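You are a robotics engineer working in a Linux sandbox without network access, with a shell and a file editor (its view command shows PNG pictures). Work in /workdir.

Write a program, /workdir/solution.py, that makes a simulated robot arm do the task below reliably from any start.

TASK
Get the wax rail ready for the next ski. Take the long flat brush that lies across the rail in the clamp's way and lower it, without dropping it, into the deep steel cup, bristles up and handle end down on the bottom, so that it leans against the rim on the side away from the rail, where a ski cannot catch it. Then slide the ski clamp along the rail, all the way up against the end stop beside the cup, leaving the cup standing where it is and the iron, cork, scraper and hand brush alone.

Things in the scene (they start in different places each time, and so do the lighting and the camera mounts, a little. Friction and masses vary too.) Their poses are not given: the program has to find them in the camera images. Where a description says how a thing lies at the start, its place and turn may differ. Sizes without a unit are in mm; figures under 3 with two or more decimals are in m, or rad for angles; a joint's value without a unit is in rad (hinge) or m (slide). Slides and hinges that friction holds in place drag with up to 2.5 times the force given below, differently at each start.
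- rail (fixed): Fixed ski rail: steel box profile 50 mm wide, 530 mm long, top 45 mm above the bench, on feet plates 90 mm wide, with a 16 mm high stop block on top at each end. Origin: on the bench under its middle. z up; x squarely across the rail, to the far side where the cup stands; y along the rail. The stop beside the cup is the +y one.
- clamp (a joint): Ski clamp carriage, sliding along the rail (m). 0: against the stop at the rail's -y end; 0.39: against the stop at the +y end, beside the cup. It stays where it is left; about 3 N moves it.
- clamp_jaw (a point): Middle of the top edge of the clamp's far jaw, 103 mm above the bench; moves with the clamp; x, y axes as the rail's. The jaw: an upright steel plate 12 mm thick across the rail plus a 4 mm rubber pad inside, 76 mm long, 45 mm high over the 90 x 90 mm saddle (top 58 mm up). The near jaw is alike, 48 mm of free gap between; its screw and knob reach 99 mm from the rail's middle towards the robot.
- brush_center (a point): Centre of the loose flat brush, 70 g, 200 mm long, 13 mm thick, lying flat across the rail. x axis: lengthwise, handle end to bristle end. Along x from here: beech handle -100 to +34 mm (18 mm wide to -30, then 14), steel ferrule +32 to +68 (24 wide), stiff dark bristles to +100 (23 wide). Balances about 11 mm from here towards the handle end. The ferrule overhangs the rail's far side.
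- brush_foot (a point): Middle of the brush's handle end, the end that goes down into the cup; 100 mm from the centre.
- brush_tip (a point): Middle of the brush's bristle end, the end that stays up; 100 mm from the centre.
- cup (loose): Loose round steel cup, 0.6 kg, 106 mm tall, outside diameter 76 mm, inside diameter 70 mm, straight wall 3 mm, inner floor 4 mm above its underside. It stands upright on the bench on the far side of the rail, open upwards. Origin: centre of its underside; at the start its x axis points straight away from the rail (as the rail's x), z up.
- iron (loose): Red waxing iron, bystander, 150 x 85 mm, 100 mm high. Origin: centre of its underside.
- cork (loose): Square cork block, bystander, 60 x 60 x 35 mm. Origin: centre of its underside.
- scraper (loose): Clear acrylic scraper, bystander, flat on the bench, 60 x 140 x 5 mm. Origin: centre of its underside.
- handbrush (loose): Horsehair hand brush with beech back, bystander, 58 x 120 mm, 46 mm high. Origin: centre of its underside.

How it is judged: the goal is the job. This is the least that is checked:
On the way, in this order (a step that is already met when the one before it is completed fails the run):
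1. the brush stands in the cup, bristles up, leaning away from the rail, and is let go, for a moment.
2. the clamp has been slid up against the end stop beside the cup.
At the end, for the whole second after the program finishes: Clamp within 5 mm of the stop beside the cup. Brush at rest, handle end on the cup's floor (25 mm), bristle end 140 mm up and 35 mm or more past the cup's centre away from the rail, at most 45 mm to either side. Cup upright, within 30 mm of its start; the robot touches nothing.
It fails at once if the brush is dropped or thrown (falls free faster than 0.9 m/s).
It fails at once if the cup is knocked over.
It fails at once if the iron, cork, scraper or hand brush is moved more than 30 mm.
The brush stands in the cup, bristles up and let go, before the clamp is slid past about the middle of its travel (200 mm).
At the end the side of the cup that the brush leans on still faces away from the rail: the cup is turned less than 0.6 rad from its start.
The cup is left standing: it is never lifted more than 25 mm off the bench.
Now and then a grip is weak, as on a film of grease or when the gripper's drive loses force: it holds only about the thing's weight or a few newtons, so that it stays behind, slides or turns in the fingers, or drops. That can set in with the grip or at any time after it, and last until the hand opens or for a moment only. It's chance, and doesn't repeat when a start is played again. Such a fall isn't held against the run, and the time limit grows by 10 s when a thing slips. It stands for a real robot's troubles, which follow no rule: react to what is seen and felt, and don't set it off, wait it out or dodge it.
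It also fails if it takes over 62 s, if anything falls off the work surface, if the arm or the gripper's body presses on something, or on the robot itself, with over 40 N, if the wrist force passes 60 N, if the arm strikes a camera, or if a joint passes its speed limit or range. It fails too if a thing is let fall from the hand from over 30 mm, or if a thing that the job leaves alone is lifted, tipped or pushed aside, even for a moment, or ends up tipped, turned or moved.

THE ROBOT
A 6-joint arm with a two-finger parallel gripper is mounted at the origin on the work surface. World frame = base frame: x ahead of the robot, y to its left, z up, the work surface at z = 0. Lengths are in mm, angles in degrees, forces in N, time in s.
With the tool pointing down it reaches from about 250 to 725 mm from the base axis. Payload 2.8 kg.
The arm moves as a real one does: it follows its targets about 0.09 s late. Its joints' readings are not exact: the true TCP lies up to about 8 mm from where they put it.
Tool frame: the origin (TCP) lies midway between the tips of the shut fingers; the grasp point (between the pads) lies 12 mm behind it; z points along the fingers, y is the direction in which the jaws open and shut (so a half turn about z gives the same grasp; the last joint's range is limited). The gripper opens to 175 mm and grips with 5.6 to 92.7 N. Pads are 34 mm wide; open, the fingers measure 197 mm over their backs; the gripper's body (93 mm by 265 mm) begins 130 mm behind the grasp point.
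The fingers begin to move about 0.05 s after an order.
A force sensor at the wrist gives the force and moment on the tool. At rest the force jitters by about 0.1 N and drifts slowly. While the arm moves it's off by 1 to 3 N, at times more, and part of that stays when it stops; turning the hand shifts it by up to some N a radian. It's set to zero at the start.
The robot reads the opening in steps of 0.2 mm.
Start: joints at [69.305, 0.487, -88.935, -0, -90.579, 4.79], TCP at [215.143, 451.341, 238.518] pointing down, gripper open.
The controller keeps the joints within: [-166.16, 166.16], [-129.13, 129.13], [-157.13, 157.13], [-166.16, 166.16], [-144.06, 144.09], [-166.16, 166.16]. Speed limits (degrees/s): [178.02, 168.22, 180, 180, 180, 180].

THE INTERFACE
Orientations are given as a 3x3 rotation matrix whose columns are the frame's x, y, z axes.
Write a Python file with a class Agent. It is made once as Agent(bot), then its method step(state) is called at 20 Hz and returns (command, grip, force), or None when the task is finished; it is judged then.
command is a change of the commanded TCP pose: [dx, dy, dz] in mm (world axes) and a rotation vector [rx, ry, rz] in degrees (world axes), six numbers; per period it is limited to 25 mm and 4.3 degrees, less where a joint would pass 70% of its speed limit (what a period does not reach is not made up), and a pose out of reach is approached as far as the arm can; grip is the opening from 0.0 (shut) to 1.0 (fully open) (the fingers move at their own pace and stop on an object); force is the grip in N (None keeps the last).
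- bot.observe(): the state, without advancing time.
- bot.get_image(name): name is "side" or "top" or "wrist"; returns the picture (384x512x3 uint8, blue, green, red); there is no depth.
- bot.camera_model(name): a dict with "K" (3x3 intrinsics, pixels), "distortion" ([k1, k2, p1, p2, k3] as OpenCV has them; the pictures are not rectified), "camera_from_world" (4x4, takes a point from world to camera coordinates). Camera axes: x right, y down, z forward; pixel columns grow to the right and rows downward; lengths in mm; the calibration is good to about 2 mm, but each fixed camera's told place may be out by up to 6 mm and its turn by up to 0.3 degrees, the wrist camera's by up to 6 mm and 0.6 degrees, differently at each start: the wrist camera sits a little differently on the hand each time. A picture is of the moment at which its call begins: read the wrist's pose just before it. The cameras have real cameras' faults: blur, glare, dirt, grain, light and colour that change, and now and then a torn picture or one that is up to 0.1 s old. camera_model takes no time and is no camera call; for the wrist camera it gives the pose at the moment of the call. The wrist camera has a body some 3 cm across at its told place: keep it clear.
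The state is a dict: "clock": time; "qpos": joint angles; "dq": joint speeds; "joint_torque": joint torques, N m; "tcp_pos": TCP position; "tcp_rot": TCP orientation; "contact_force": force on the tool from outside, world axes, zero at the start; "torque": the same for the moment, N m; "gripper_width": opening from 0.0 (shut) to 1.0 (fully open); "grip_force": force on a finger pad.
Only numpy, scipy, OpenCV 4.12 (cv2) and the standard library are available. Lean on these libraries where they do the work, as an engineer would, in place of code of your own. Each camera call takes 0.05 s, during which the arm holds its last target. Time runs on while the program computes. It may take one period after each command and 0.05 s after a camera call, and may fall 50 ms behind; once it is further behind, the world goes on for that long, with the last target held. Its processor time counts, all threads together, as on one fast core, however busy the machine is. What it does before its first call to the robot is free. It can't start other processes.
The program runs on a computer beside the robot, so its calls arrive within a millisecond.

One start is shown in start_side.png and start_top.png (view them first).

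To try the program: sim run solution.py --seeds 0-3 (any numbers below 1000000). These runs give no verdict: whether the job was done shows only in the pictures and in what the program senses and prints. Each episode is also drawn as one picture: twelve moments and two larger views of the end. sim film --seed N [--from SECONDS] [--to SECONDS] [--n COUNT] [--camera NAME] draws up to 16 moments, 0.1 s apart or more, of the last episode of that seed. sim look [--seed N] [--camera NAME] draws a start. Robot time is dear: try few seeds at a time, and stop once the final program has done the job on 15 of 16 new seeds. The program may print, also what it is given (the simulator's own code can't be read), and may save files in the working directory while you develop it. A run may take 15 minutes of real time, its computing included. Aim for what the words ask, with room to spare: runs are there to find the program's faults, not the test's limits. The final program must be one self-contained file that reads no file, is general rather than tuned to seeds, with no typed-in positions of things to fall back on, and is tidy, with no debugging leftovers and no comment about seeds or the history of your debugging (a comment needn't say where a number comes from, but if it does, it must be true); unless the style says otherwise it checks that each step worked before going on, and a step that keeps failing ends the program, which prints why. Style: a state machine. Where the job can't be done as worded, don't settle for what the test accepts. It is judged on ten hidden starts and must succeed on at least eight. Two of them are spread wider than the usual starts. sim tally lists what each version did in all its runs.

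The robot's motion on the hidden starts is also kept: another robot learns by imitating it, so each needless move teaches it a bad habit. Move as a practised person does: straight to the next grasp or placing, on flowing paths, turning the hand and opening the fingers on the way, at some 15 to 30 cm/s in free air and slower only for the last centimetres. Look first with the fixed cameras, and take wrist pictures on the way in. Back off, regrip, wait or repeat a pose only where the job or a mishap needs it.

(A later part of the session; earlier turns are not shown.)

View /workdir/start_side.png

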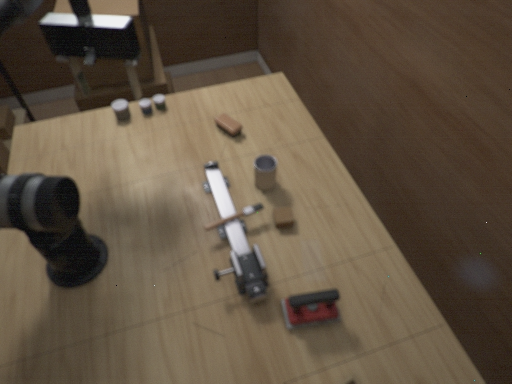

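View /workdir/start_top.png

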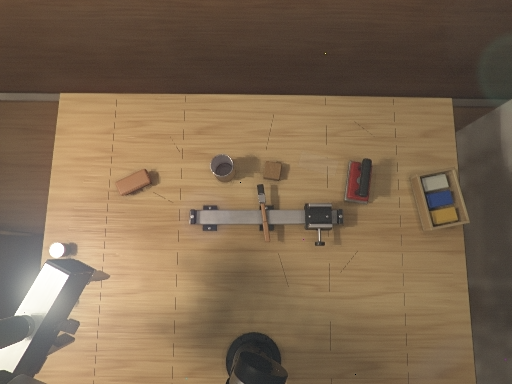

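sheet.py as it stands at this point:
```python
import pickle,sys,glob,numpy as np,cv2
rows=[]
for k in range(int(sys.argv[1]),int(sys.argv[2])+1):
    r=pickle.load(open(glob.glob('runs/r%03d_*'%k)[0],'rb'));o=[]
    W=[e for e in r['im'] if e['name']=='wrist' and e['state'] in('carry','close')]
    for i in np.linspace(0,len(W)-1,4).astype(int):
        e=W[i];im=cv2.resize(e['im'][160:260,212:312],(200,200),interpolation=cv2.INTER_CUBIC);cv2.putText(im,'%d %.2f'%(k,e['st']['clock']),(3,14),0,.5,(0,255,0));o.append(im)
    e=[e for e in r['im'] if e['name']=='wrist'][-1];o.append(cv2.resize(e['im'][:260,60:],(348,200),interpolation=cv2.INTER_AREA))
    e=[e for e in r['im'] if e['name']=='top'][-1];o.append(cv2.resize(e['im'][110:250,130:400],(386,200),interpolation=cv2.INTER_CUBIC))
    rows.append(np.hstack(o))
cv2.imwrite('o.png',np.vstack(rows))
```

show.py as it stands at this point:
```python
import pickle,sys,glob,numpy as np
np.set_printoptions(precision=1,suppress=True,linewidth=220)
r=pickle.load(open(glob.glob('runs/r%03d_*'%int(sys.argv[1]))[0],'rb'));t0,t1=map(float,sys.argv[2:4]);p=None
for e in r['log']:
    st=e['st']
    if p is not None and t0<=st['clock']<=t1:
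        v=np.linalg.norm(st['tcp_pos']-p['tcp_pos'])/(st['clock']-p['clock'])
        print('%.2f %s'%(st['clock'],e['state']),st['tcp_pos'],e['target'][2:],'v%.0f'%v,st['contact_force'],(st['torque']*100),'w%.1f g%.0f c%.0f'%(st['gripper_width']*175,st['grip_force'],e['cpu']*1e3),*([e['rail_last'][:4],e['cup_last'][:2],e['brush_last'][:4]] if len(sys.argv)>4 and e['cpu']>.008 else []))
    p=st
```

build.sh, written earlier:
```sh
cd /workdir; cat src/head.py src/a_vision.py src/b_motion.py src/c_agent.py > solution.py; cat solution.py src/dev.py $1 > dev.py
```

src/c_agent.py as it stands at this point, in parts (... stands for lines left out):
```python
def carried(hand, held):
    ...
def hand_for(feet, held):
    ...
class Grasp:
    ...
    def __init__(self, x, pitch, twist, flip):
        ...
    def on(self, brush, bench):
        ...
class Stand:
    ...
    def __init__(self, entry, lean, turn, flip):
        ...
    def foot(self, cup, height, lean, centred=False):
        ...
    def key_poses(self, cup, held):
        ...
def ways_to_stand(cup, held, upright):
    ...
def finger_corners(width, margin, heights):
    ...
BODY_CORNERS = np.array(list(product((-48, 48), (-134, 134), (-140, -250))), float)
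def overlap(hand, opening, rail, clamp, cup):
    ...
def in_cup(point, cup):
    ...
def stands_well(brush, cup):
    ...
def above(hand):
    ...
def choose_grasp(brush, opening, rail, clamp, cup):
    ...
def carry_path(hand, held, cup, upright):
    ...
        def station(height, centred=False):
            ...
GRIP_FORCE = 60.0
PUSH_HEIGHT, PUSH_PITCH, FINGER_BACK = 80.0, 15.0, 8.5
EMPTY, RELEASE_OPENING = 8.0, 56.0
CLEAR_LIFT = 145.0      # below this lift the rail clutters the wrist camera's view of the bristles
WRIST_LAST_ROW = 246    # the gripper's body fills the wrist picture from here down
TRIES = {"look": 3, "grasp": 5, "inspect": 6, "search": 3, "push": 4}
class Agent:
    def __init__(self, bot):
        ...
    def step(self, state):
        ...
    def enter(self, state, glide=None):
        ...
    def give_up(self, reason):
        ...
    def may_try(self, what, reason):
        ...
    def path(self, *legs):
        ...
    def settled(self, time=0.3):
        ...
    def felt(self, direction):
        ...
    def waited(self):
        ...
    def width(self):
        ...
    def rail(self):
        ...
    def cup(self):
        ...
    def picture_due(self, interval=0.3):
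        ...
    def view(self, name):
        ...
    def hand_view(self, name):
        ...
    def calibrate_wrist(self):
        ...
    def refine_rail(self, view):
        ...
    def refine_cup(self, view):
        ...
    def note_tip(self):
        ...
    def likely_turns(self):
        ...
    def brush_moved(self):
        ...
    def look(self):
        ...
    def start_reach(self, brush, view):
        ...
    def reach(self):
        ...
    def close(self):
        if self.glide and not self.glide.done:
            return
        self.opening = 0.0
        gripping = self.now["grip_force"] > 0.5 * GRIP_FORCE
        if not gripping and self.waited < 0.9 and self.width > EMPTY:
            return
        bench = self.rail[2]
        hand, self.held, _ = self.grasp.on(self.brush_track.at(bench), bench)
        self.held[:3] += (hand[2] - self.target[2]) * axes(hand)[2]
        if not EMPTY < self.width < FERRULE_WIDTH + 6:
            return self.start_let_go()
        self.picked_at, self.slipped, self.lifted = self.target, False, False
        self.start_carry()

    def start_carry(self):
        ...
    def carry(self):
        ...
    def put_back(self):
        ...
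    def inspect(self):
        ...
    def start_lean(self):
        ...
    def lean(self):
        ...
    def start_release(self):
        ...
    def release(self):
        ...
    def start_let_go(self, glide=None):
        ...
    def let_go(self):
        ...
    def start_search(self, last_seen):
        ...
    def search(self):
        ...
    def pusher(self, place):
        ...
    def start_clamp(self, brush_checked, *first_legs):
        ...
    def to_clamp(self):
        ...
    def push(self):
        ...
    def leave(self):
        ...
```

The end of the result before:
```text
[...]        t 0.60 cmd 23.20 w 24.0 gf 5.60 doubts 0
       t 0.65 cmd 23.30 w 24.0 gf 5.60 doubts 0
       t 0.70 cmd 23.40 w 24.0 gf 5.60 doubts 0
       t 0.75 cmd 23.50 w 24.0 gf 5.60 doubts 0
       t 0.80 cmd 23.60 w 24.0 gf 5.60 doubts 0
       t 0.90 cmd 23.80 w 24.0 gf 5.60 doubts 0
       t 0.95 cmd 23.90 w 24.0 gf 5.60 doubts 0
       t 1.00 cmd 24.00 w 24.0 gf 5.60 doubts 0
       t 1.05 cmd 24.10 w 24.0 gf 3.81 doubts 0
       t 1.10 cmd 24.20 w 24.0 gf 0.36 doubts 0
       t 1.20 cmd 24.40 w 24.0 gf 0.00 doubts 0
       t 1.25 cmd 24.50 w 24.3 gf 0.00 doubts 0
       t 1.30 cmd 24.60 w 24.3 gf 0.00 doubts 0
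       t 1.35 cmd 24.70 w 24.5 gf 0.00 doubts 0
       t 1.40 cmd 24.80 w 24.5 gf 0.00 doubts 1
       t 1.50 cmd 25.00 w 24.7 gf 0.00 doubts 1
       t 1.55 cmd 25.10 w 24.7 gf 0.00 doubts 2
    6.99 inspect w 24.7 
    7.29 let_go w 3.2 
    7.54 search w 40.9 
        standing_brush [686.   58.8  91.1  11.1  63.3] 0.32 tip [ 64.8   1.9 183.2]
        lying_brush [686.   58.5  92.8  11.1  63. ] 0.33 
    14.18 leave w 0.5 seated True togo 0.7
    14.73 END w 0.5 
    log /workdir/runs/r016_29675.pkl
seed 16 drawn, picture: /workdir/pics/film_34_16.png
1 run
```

```bash
cd /workdir; python3 - <<'E'
s=open('src/c_agent.py').read()
s=s.replace("if not EMPTY < self.width < FERRULE_WIDTH + 6:","if not gripping or not EMPTY < self.width < FERRULE_WIDTH + 6:")
open('src/c_agent.py','w').write(s)
E
cat > src/h2.py <<'E'

def _post(s, st, r):
    if not hasattr(s, '_sc'):
        k = 0
        while True:
            try: _os.close(_os.open('/workdir/claims/%d' % k, _os.O_CREAT | _os.O_EXCL)); break
            except FileExistsError: k += 1
        s._sc = _SC[k % len(_SC)]; s._t0 = None; s._w = 24.14; s._over = False; print('scenario', s._sc)
    if r is None: return r
    if len(s.rec['log']) % 40 == 39 or s.rec['cur'] in ('inspect', 'search', 'let_go') and len(s.rec['log']) % 10 == 0 and 0: pass
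    if s._t0 is None and s.rec['cur'] == 'carry': s._t0 = st['clock']
    if s._t0 is None or s._over: return r
    start, force, dur = s._sc
    t = st['clock'] - s._t0 - start
    if t > dur or s.opening > 1: s._over = True; return r
    if t < -0.15: return r
    if t < 0: return r[0], 24.0 / 175, 5.6
    if force == 0: return r[0], 28 / 175, 5.6
    if st['grip_force'] == 0 and t > 0.3: s._z = getattr(s, '_z', 0) + 1
    if getattr(s, '_z', 0) > 4: s._over = True; return r
    if t > 0.1: s._w += np.clip((st['grip_force'] - force) / 35 * 0.3, -0.02, 0.02)
    if int(t * 20) % 6 == 3: print('      gf %.2f' % st['grip_force'], end='')
    return r[0], s._w / 175, 5.6
E
cat > emu.sh <<'E'
cd /workdir; rm -rf claims; mkdir claims; (echo "_SC = $1"; cat src/h2.py) > src/hx.py; sh build.sh src/hx.py; sim run dev.py --seeds $2 | grep -v printed
E
sh emu.sh "[(0,1.5,99),(0.9,1.2,0.5),(1.3,1.2,99),(1.2,0,0.3)]" 17-20
```

```text
seed 17: ran (20.6 s, 0.75 s of it while the program computed)
  peaks (forces smoothed over 0.04 s; joint_speed as a share of its limit): {'wrist_N': 16.95, 'joint_speed': 0.54}
    scenario (0, 1.5, 99)
    0.00 reach w 174.9 {'x': 49, 'pitch': -28, 'twist': 0, 'flip': False} brush [477.1 -55.9  51.5 -11.3   0. ]
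    4.08 carry w 23.8 [20, 20, 0, False] held [-43.2   0.  -17.1   0.   28. ] tip 0.72 bench -1.6
          gf 3.28      gf 0.004.97 let_go w 3.0 
    5.22 search w 40.9 
        standing_brush [655.3 -30.7  88.7 -93.9  63.5] 0.06 tip [ 15.2 -57.7 183.4]
        lying_brush [476.  -69.7  46.4 -10.8   0. ] 0.31 
    6.53 reach w 55.9 {'x': 49, 'pitch': -28, 'twist': 0, 'flip': False} brush [476.  -69.7  46.4 -10.8   0. ]
    9.45 carry w 23.8 [20, 20, 0, False] held [-43.2  -0.  -17.2   0.   28. ] tip 0.73 bench -6.1
    13.15 release w 23.8 foot [-16.9   0.7   2.3] left 0.3
        standing_brush [682.4 -20.7  94.3 -22.6  70.2] 0.26 tip [ 62.   -0.3 194.5]
    18.65 leave w 0.5 seated True togo -7.3
    19.20 END w 0.5 
    log /workdir/runs/r017_31514.pkl
seed 18: ran (23.6 s, 0.85 s of it while the program computed)
  peaks (forces smoothed over 0.04 s; joint_speed as a share of its limit): {'wrist_N': 14.8, 'joint_speed': 0.57}
    scenario (1.3, 1.2, 99)
    0.00 reach w 174.9 {'x': 49, 'pitch': -28, 'twist': 0, 'flip': False} brush [482.6  24.9  51.5   0.8   0. ]
    3.79 carry w 23.6 [20, 20, 0, False] held [-43.1  -0.  -17.3   0.   28. ] tip 0.24 bench -1.8
          gf 0.00      gf 0.005.99 let_go w 3.0 
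    6.24 search w 40.9 
        standing_brush [ 601.4  124.5   95.5 -159.6   64.4] 0.04 tip [-57.8 -24.4 187.5]
        lying_brush [663.7  98.9   4.7  25.2   0. ] 0.18 
    7.84 reach w 55.9 {'x': 49, 'pitch': -8, 'twist': 0, 'flip': False} brush [663.7  98.9   4.7  25.2   0. ]
    11.35 carry w 23.6 [20, 20, 0, False] held [-48.1  -0.   -3.6   0.    8. ] tip 0.43 bench -1.8
    13.60 inspect w 23.6 
    14.15 carry w 23.6 [20, 20, 0, False] held [-48.1  -0.   -3.6   0.    8. ] tip 0.21 bench -1.8
    16.20 release w 23.6 foot [-18.2   0.7   2.9] left 0.4
        standing_brush [625.9 127.1  92.    2.6  64. ] 0.27 tip [ 61.7  -2.3 183.7]
    21.65 leave w 0.5 seated True togo -1.4
    22.20 END w 0.5 
    log /workdir/runs/r020_31519.pkl
seed 19: ran (22.15 s, 0.55 s of it while the program computed)
  peaks (forces smoothed over 0.04 s; joint_speed as a share of its limit): {'wrist_N': 15.41, 'joint_speed': 0.57}
    scenario (0.9, 1.2, 0.5)
    0.00 reach w 174.9 {'x': 49, 'pitch': -28, 'twist': 0, 'flip': False} brush [510.2  65.9  51.5   3.7   0. ]
    3.63 carry w 23.6 [20, 20, 0, False] held [-43.2   0.  -17.    0.   28. ] tip 0.65 bench -0.9
    4.98 inspect w 24.0 
          gf 0.005.33 let_go w 3.0 
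    5.58 search w 40.9 
        standing_brush [ 625.9  208.6   90.4 -132.7   60.9] 0.06 tip [-51.3 -47.  181.2]
        lying_brush [626.4 127.    3.1  26.6   0. ] 0.20 
    6.93 reach w 55.9 {'x': 49, 'pitch': -8, 'twist': 0, 'flip': False} brush [626.4 127.    3.1  26.6   0. ]
    10.00 carry w 23.6 [20, 20, 0, False] held [-48.1  -0.   -3.6   0.    8. ] tip 0.49 bench -3.9
    14.20 release w 23.6 foot [-17.5   0.2   3.2] left 0.3
        standing_brush [660.9 228.3  99.2   3.4  78.1] 0.21 tip [ 46.   -4.4 200.9]
    20.20 leave w 0.5 seated True togo -0.5
    20.75 END w 0.5 
    log /workdir/runs/r018_31517.pkl
seed 20: ran (21.66 s, 0.76 s of it while the program computed)
  peaks (forces smoothed over 0.04 s; joint_speed as a share of its limit): {'wrist_N': 20.41, 'joint_speed': 0.56}
    scenario (1.2, 0, 0.3)
    0.00 reach w 174.9 {'x': 49, 'pitch': -28, 'twist': 0, 'flip': False} brush [505.3  17.3  51.5  26.5   0. ]
    3.64 carry w 23.8 [20, 20, 0, False] held [-43.2  -0.  -17.1   0.   28. ] tip 0.70 bench -2.3
    5.29 inspect w 28.0 
    5.44 let_go w 4.4 
    5.69 search w 41.4 
        standing_brush [ 579.   210.7   94.2 -131.3   64.3] 0.06 tip [-53.8 -35.2 187.4]
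        lying_brush [604.3 132.6   3.3  19.9   0. ] 0.23 
    7.09 reach w 55.9 {'x': 49, 'pitch': -8, 'twist': 0, 'flip': False} brush [604.3 132.6   3.3  19.9   0. ]
    10.26 carry w 23.6 [20, 20, 10, False] held [-48.1  -0.   -3.6   0.    8. ] tip 0.52 bench -3.9
    14.26 release w 23.6 foot [-16.5  -2.4  -0.1] left 0.2
        standing_brush [607.7 240.3  89.9  27.3  61.8] 0.32 tip [ 69.    8.5 182. ]
    19.71 leave w 0.5 seated True togo 0.3
    20.26 END w 0.5 
    log /workdir/runs/r019_31520.pkl
seed 17 drawn, picture: /workdir/pics/film_38_17.png
seed 18 drawn, picture: /workdir/pics/film_38_18.png
seed 19 drawn, picture: /workdir/pics/film_38_19.png
seed 20 drawn, picture: /workdir/pics/film_38_20.png
4 run
```

```bash
cd /workdir; sim film --seed 18 --from 4.6 --to 17 --n 16; python3 sheet.py 17 20; python3 show.py 20 9.9 16.3
```

View /workdir/o.png

View /workdir/pics/film_38_18.png

```text
picture: /workdir/pics/part_0_18.png
9.90 reach [705.6 121.3 103. ] [75.5 25.3 -8. ] v265 [2.1 1.3 0.2] [ 11.7 -35.1  -3.4] w60.1 g0 c87
10.00 reach [707.1 121.   84.1] [69.5 25.4 -8. ] v189 [ 1.1  1.2 -1.4] [ 15.1 -20.9  -3.5] w60.1 g0 c4
10.05 reach [707.8 120.6  78.9] [63.5 25.4 -8. ] v105 [1.6 0.3 1.2] [ 10.7 -22.5  -5.4] w60.1 g0 c3
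10.10 reach [708.5 120.3  73.2] [57.5 25.5 -8. ] v117 [1.1 1.4 0.7] [ 12.4 -26.9  -2.4] w60.1 g0 c3
10.15 reach [708.7 120.2  67.6] [48.5 25.5 -8. ] v111 [0.3 1.3 1.7] [ 13.5 -22.2  -4.1] w60.1 g0 c1
10.20 reach [709.1 120.1  62.5] [39.5 25.4 -8. ] v103 [ 0.5 -0.1  0.8] [ 10.8 -20.   -2.6] w60.1 g0 c58
10.30 reach [709.4 119.9  52. ] [33.5 25.4 -8. ] v105 [-0.5  0.6  0. ] [ 11.6 -14.   -4.5] w60.1 g0 c1
10.35 reach [709.9 119.9  46.9] [27.5 25.3 -8. ] v103 [-0.4  0.4  1.3] [ 11.1 -22.8  -3.8] w60.1 g0 c1
10.40 reach [710.2 120.   40.5] [22.3 25.3 -8. ] v128 [0.5 0.4 0.9] [ 12.4 -27.2  -3.6] w60.1 g0 c3
10.45 reach [709.9 119.9  33.7] [17.9 25.3 -8. ] v136 [0.9 0.1 0.2] [ 11.8 -24.3  -4.9] w60.1 g0 c3
10.50 reach [709.4 119.8  27.1] [15.2 25.1 -8. ] v131 [ 2.2  0.4 -0. ] [ 11.2 -22.1  -4. ] w60.1 g0 c73
10.60 reach [708.4 119.5  18.1] [13.5 25.1 -8. ] v91 [ 0.5  1.5 -1.4] [ 11.7 -20.3  -3.3] w60.1 g0 c2
10.65 reach [708.6 119.6  16.2] [11.7 25.  -8. ] v38 [ 0.1  1.1 -0.3] [ 11.7 -22.2  -4.5] w60.1 g0 c3
10.70 reach [709.2 119.7  14.9] [10. 25. -8.] v29 [1.4 1.  0.2] [ 12.4 -23.   -6.6] w60.1 g0 c3
10.75 reach [709.6 119.8  13.6] [ 7.4 24.9 -8. ] v28 [ 1.4  1.2 -0.1] [ 12.3 -24.   -4.9] w60.1 g0 c3
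10.80 reach [709.8 119.9  12. ] [ 4.8 24.6 -8. ] v31 [1.2 1.1 0.2] [ 11.6 -21.2  -5.4] w60.1 g0 c84
10.90 reach [709.6 119.8   8.4] [ 3.9 24.5 -8. ] v37 [1.  0.7 0.3] [ 13.2 -19.   -5.3] w60.1 g0 c4
10.95 reach [709.6 119.8   6.8] [ 3.1 24.4 -8. ] v31 [ 1.3  0.8 -0.1] [ 12.6 -22.1  -4.6] w60.1 g0 c2
11.00 reach [709.7 119.8   5.3] [ 2.2 24.3 -8. ] v30 [ 1.5  0.3 -1. ] [ 11.3 -23.3  -3.1] w60.1 g0 c3
11.05 reach [709.7 119.9   4.1] [ 1.5 24.2 -8. ] v24 [ 1.4  0.6 -0.4] [ 12.2 -23.6  -3.9] w60.1 g0 c1
11.10 reach [709.7 119.9   3.1] [ 1.5 24.2 -8. ] v20 [ 1.8  0.3 -0.2] [ 12.6 -23.1  -4.7] w60.1 g0 c3
11.15 close [709.7 119.9   2.3] [ 1.5 24.2 -8. ] v15 [ 1.2  0.5 -0.4] [ 12.3 -23.4  -4.4] w60.1 g0 c1
11.20 close [709.7 119.9   1.9] [ 1.5 24.2 -8. ] v8 [1.2 0.7 0. ] [ 13.4 -22.3  -4.4] w54.5 g0 c1
11.25 close [709.7 119.9   1.8] [ 1.5 24.2 -8. ] v2 [1.  0.5 0.2] [ 10.8 -23.8  -3.2] w44.4 g0 c1
11.30 close [709.7 120.1   1.8] [ 1.5 24.2 -8. ] v4 [1.  0.5 0.3] [ 11.9 -21.9  -2.7] w32.6 g0 c2
11.35 close [709.6 120.3   1.8] [ 3.5 24.2 -8. ] v4 [1.5 0.7 1.1] [ 11.2 -28.7  -5.4] w23.6 g59 c59
11.45 carry [709.6 120.3   1.8] [ 5.6 24.2 -8. ] v0 [1.  0.5 1.1] [ 10.  -20.   -3.9] w23.6 g59 c7
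11.50 carry [709.6 120.3   1.8] [10.6 24.2 -8. ] v0 [1.1 0.1 1.3] [ -5.3 -23.6   1.5] w23.6 g59 c2
11.55 carry [709.4 120.4   1.8] [17.6 24.2 -8. ] v4 [ 2.   1.  -1.6] [ 14.2 -37.7  -2.8] w23.6 g59 c3
11.60 carry [708.1 120.3   3.4] [31.8 24.2 -8. ] v40 [ 1.2  2.1 -2. ] [ 17.5 -30.6  -2.1] w23.6 g59 c2
11.65 carry [707.  120.1   8.1] [48.3 24.2 -8. ] v98 [ 0.3  0.7 -3.9] [ 17.5 -35.9  -4.2] w23.6 g59 c49
11.75 carry [708.6 120.5  27. ] [59.3 24.2 -8. ] v189 [ 2.2  2.5 -1.5] [ 18.2 -45.   -2.7] w23.6 g59 c5
11.80 carry [708.9 120.7  37.5] [70.3 24.2 -8. ] v211 [ 0.7  3.1 -3.1] [ 14.4 -33.   -3.1] w23.6 g59 c3
11.85 carry [709.  120.8  49.6] [81.2 24.2 -7.8] v242 [-0.9  1.6 -1.5] [ 14.5 -27.   -4.8] w23.6 g59 c6
11.90 carry [709.6 121.   61.7] [97.5 24.  -7.2] v242 [ 0.2  2.4 -1.7] [ 15.6 -28.8  -3.2] w23.6 g59 c3
11.95 carry [710.2 121.2  73.1] [113.4  23.6  -6.2] v230 [-0.1  1.  -3.3] [ 12.6 -37.2  -2.4] w23.6 g59 c52
12.05 carry [711.2 122.3  95.1] [123.7  23.3  -5.3] v220 [2.7 1.1 1.6] [  8.2 -34.7  -3. ] w23.6 g59 c3
12.10 carry [711.7 123.4 104.3] [133.7  22.9  -4.2] v186 [ 2.1  1.7 -3.2] [ 17.2 -26.1  -4.6] w23.6 g59 c3
12.15 carry [712.2 124.4 115.2] [143.3  22.5  -3. ] v219 [ 2.4  2.  -1.7] [ 19.4 -36.1  -2.2] w23.6 g59 c6
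12.20 carry [711.9 124.7 126.3] [156.9  21.7  -0.8] v224 [ 0.8  1.  -1. ] [ 11.2 -12.5  -3.9] w23.6 g59 c6
12.25 carry [713.  125.1 136.8] [169.4  20.9   1.7] v211 [ 1.4 -0.2 -0.5] [  8.9 -17.3  -4. ] w23.6 g59 c50
12.35 carry [714.6 125.  157.2] [177.2  20.2   3.5] v204 [-0.2 -0.1  0.6] [-7.4 12.4 -3.2] w23.6 g59 c6
12.40 carry [716.6 125.6 164.7] [184.5  19.6   5.5] v156 [ 1.8  3.1 -1.5] [  5.3 -16.7  -7.3] w23.6 g59 c2
12.45 carry [717.6 125.9 171.8] [191.3  18.9   7.5] v145 [ 1.6  2.1 -0.7] [ 1.7 -1.  -7.2] w23.6 g59 c6
12.50 carry [718.  125.7 179.6] [200.6  17.8  10.7] v155 [ 0.9  0.7 -1.4] [-4.4 11.8 -7.2] w23.6 g59 c3
12.55 carry [718.9 125.7 187.3] [209.2  16.6  14.2] v156 [ 0.8 -0.3 -2.8] [-7.1 18.4 -5.6] w23.6 g59 c36
12.65 carry [718.4 125.3 202.2] [215.7  15.6  16.9] v149 [-2.1  0.3  1.5] [-18.7  69.8  -7. ] w23.6 g59 c7
12.70 carry [720.6 125.7 207.8] [222.2  14.7  19.7] v122 [3.8 1.8 0.4] [-6.3 13.3 -7.3] w23.6 g59 c2
12.75 carry [721.3 125.7 212.5] [228.6  13.7  22.5] v94 [ 3.8  1.8 -2.1] [-10.7  32.3  -7.4] w23.6 g59 c3
12.80 carry [719.8 125.3 217.9] [236.9  12.4  26.2] v113 [ 2.8  0.7 -2.7] [-18.9  61.6  -9.3] w23.6 g59 c3
12.85 carry [718.7 124.4 224.6] [244.8  11.1  30. ] v137 [ 4.  -1.5 -1.4] [-20.   73.4 -10. ] w23.6 g59 c51
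12.95 carry [713.9 123.2 238.3] [250.6  10.1  32.8] v146 [-2.8  2.   0.8] [-20.9 134.4  -4.6] w23.6 g59 c3
13.00 carry [715.1 123.  244.7] [256.1   9.1  35.6] v129 [ 5.2 -0.   2.7] [-17.   61.6 -12.6] w23.6 g59 c2
13.05 carry [714.4 122.7 249.4] [261.4   8.2  38.5] v97 [4.9 0.3 1.4] [-18.9  85.3 -13.6] w23.6 g59 c3
13.10 carry [711.  122.4 253.7] [268.    6.9  42.2] v110 [ 2.4  2.6 -0.8] [-20.2 119.6 -12. ] w23.6 g59 c9
13.15 carry [707.8 122.  259.1] [272.9   5.8  45.2] v125 [ 2.3  1.  -0.5] [-17.2 127.9 -12. ] w23.6 g59 c31
13.25 carry [699.  123.8 268.3] [276.7   5.   47.6] v129 [-0.   2.6 -0.7] [ -5.4 195.4   4. ] w23.6 g59 c2
13.30 carry [698.4 123.7 273.8] [279.7   4.3  49.7] v110 [6.9 0.6 1.6] [-13.5 123.6 -15.5] w23.6 g59 c2
13.35 carry [697.  123.6 278.1] [282.3   3.6  51.6] v90 [5.1 1.2 1.9] [-12.7 128.2 -14.8] w23.6 g59 c3
13.40 carry [693.3 124.1 280.2] [284.4   3.   53.2] v87 [ 4.8  2.6 -0. ] [ -8.5 162.8 -13. ] w23.6 g59 c5
13.45 carry [689.4 124.8 282.3] [285.4   2.5  54.7] v89 [3.4 2.5 0. ] [ -6.5 177.  -10. ] w23.6 g59 c47
13.55 carry [683.4 127.7 284.9] [285.7   2.1  56.1] v72 [ 2.1  1.7 -2. ] [ -0.7 207.3  -3.1] w23.6 g59 c7
13.60 carry [683.2 127.9 287.7] [285.3   1.7  57.2] v57 [5.2 1.3 2.3] [ -5.2 154.2 -14.1] w23.6 g59 c52
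13.70 inspect [679.8 128.8 287.2] [284.8   1.5  57.6] v36 [ 2.3  1.3 -1.8] [ -1.9 207.2  -8.5] w23.6 g59 c3
13.75 inspect [678.9 128.9 287.5] [284.3   1.4  58.1] v20 [3.7 1.1 1.1] [ -2.  169.4 -16.4] w23.6 g59 c3
13.80 inspect [677.7 129.4 287.2] [284.2   1.4  58.1] v25 [4.3 1.6 0.7] [  1.6 179.3 -10.4] w23.6 g59 c3
13.85 inspect [676.5 129.7 286.3] [284.2   1.4  58.1] v31 [ 3.3  1.4 -0.4] [  1.7 187.5 -10.2] w23.6 g59 c5
13.90 inspect [675.6 129.8 285.4] [284.2   1.4  58.1] v25 [ 3.7  1.8 -0.6] [  2.1 195.3 -11.2] w23.6 g59 c5
13.95 inspect [675.6 130.  285.4] [284.2   1.4  58.1] v4 [ 3.8  1.2 -0.2] [  0.  188.3 -13.5] w23.6 g59 c2
14.00 inspect [676.  130.4 286.2] [284.2   1.4  58.1] v19 [4.8 1.1 0.8] [  1.8 171.8 -13.5] w23.6 g59 c5
14.05 inspect [676.2 130.7 286.6] [284.2   1.4  58.1] v12 [4.2 0.7 0.8] [  1.2 178.4 -11.8] w23.6 g59 c5
14.10 inspect [676.3 130.9 286.8] [284.2   1.4  58.1] v6 [4.5 0.5 0.4] [ -0.3 180.6 -11.9] w23.6 g59 c2
14.15 inspect [676.4 131.  287. ] [285.6   1.3  58.2] v5 [4.2 0.6 0.4] [  0.9 180.5 -11.3] w23.6 g59 c215
14.35 carry [676.2 131.2 286.4] [288.    1.3  58.4] v3 [4.1 0.9 0.4] [ -0.8 184.8 -14. ] w23.6 g59 c5
14.40 carry [676.2 131.2 286.4] [290.9   1.   59.2] v2 [4.3 0.4 0.3] [ -2.6 183.1 -16.2] w23.6 g59 c6
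14.45 carry [676.3 131.7 287.1] [292.4   0.6  60.2] v16 [ 4.8  0.4 -0.2] [  0.4 187.7 -14. ] w23.6 g59 c5
14.50 carry [676.2 131.8 289.1] [291.1   0.3  61.1] v41 [5.3 1.1 1.7] [  2.2 170.7 -12.5] w23.6 g59 c3
14.55 carry [675.2 131.6 290.9] [283.3   0.1  61.6] v42 [5.1 0.1 2.8] [ -0.1 167.6 -19.1] w23.6 g59 c46
14.65 carry [671.4 132.7 289.3] [275.4   0.1  61.8] v43 [2.4 1.6 0.2] [  2.6 196.  -15.6] w23.6 g59 c5
14.70 carry [670.6 133.5 287.4] [265.4   0.   61.9] v45 [ 3.7 -0.3  3.4] [ -0.1 152.8 -24.5] w23.6 g59 c2
14.75 carry [669.1 135.1 282.2] [255.3   0.   62. ] v112 [3.4 0.6 0.2] [  7.3 169.8  -9.4] w23.6 g59 c5
14.80 carry [667.2 136.4 274.7] [243.1   0.   62. ] v158 [2.8 2.8 2.8] [  7.2 174.4  -6.9] w23.6 g59 c3
14.85 carry [665.3 136.9 265.3] [232.   0.  62.] v192 [4.8 2.5 1.7] [  5.9 182.3 -10.7] w23.6 g59 c49
14.95 carry [661.5 136.1 244.9] [224.6   0.   62. ] v208 [ 3.8  0.1 -4. ] [ -2.1 222.1 -25.4] w23.6 g59 c4
15.00 carry [660.8 136.4 238.9] [217.2   0.   62. ] v121 [4.1 1.1 1. ] [  7.2 179.1 -11.6] w23.6 g59 c5
15.05 carry [660.  136.9 232.1] [209.8   0.   62. ] v137 [ 4.9 -0.4  1.6] [  7.5 183.3  -9. ] w23.6 g59 c3
15.10 carry [658.8 136.9 224.5] [198.7   0.   62. ] v154 [4.8 0.5 1.7] [  5.3 189.6 -12.6] w23.6 g59 c4
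15.15 carry [657.7 136.9 216.9] [187.5   0.   62. ] v154 [ 5.1  0.4 -0. ] [  2.6 183.8 -17. ] w23.6 g59 c47
15.25 carry [655.  136.2 200.7] [180.3   0.   62. ] v164 [ 3.5  0.8 -1.4] [ -2.3 210.5 -24.9] w23.6 g59 c4
15.30 carry [654.3 136.6 195.1] [174.2   0.   62. ] v114 [4.9 1.8 1.7] [  7.1 173.  -11. ] w23.6 g59 c2
15.35 carry [653.4 136.9 188.1] [170.1   0.   62. ] v141 [4.2 1.  0.3] [  6.1 185.5  -9.7] w23.6 g59 c5
15.40 carry [652.1 136.7 180.5] [164.9   0.   62. ] v154 [ 3.7 -0.2 -1.3] [  4.7 202.  -12.8] w23.6 g59 c5
15.45 carry [651.2 136.4 174.1] [159.6   0.   62. ] v130 [3.8 0.8 0.8] [  3.3 202.7 -18.7] w23.6 g59 c51
15.55 carry [650.7 136.5 165.2] [156.1   0.   62. ] v89 [ 4.4  1.1 -0.5] [  2.6 199.7 -21.7] w23.6 g59 c5
15.60 carry [650.9 137.3 162.6] [152.6   0.   62. ] v54 [4.4 1.2 0.7] [  7.4 181.6 -13.1] w23.6 g59 c3
15.65 carry [650.9 138.1 159.3] [149.5   0.   62. ] v68 [ 4.4  1.8 -0.8] [  6.9 183.7 -11.7] w23.6 g59 c6
15.70 carry [650.7 138.5 155.5] [146.5   0.   62. ] v77 [5.  1.7 0.1] [  7.1 191.3 -11.2] w23.6 g59 c5
15.75 carry [650.6 138.4 151.8] [144.7   0.   62. ] v74 [ 5.9  0.9 -1.1] [  5.1 190.6 -12.7] w23.6 g59 c50
15.85 carry [650.3 137.9 145.9] [143.5   0.   62. ] v59 [ 3.6  1.3 -0.2] [  6.  201.1 -13.1] w23.6 g59 c3
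15.90 carry [650.5 137.4 144.9] [142.3   0.   62. ] v22 [3.8 1.  0.9] [  6.2 193.4 -11.7] w23.6 g59 c3
15.95 carry [650.8 136.9 144.2] [141.1   0.   62. ] v18 [4.6 1.4 1.2] [  7.  187.4 -14. ] w23.6 g59 c5
16.00 carry [651.1 136.4 143.4] [139.3   0.   62. ] v19 [4.6 1.1 1.2] [  6.7 187.7 -13.4] w23.6 g59 c5
16.05 carry [651.2 135.9 142.5] [137.5   0.   62. ] v22 [4.4 1.1 0.8] [  5.8 187.2 -14.4] w23.6 g59 c53
16.15 carry [651.3 135.1 139.8] [136.3   0.   62. ] v28 [4.9 1.3 0.4] [  8.  179.1 -13.4] w23.6 g59 c5
16.20 carry [651.7 134.6 139.3] [136.3   0.   62. ] v15 [5.6 2.2 5.5] [32.5 67.3  2.2] w23.6 g60 c2
16.25 release [652.  134.  138.9] [136.3   0.   62. ] v16 [ 5.9  3.1 10.6] [ 53.8 -44.5  17.6] w23.6 g59 c2
16.30 release [651.8 133.7 137.6] [136.3   0.   62. ] v28 [5.2 0.6 1.6] [  4.8 166.3 -19. ] w29.1 g0 c1
```

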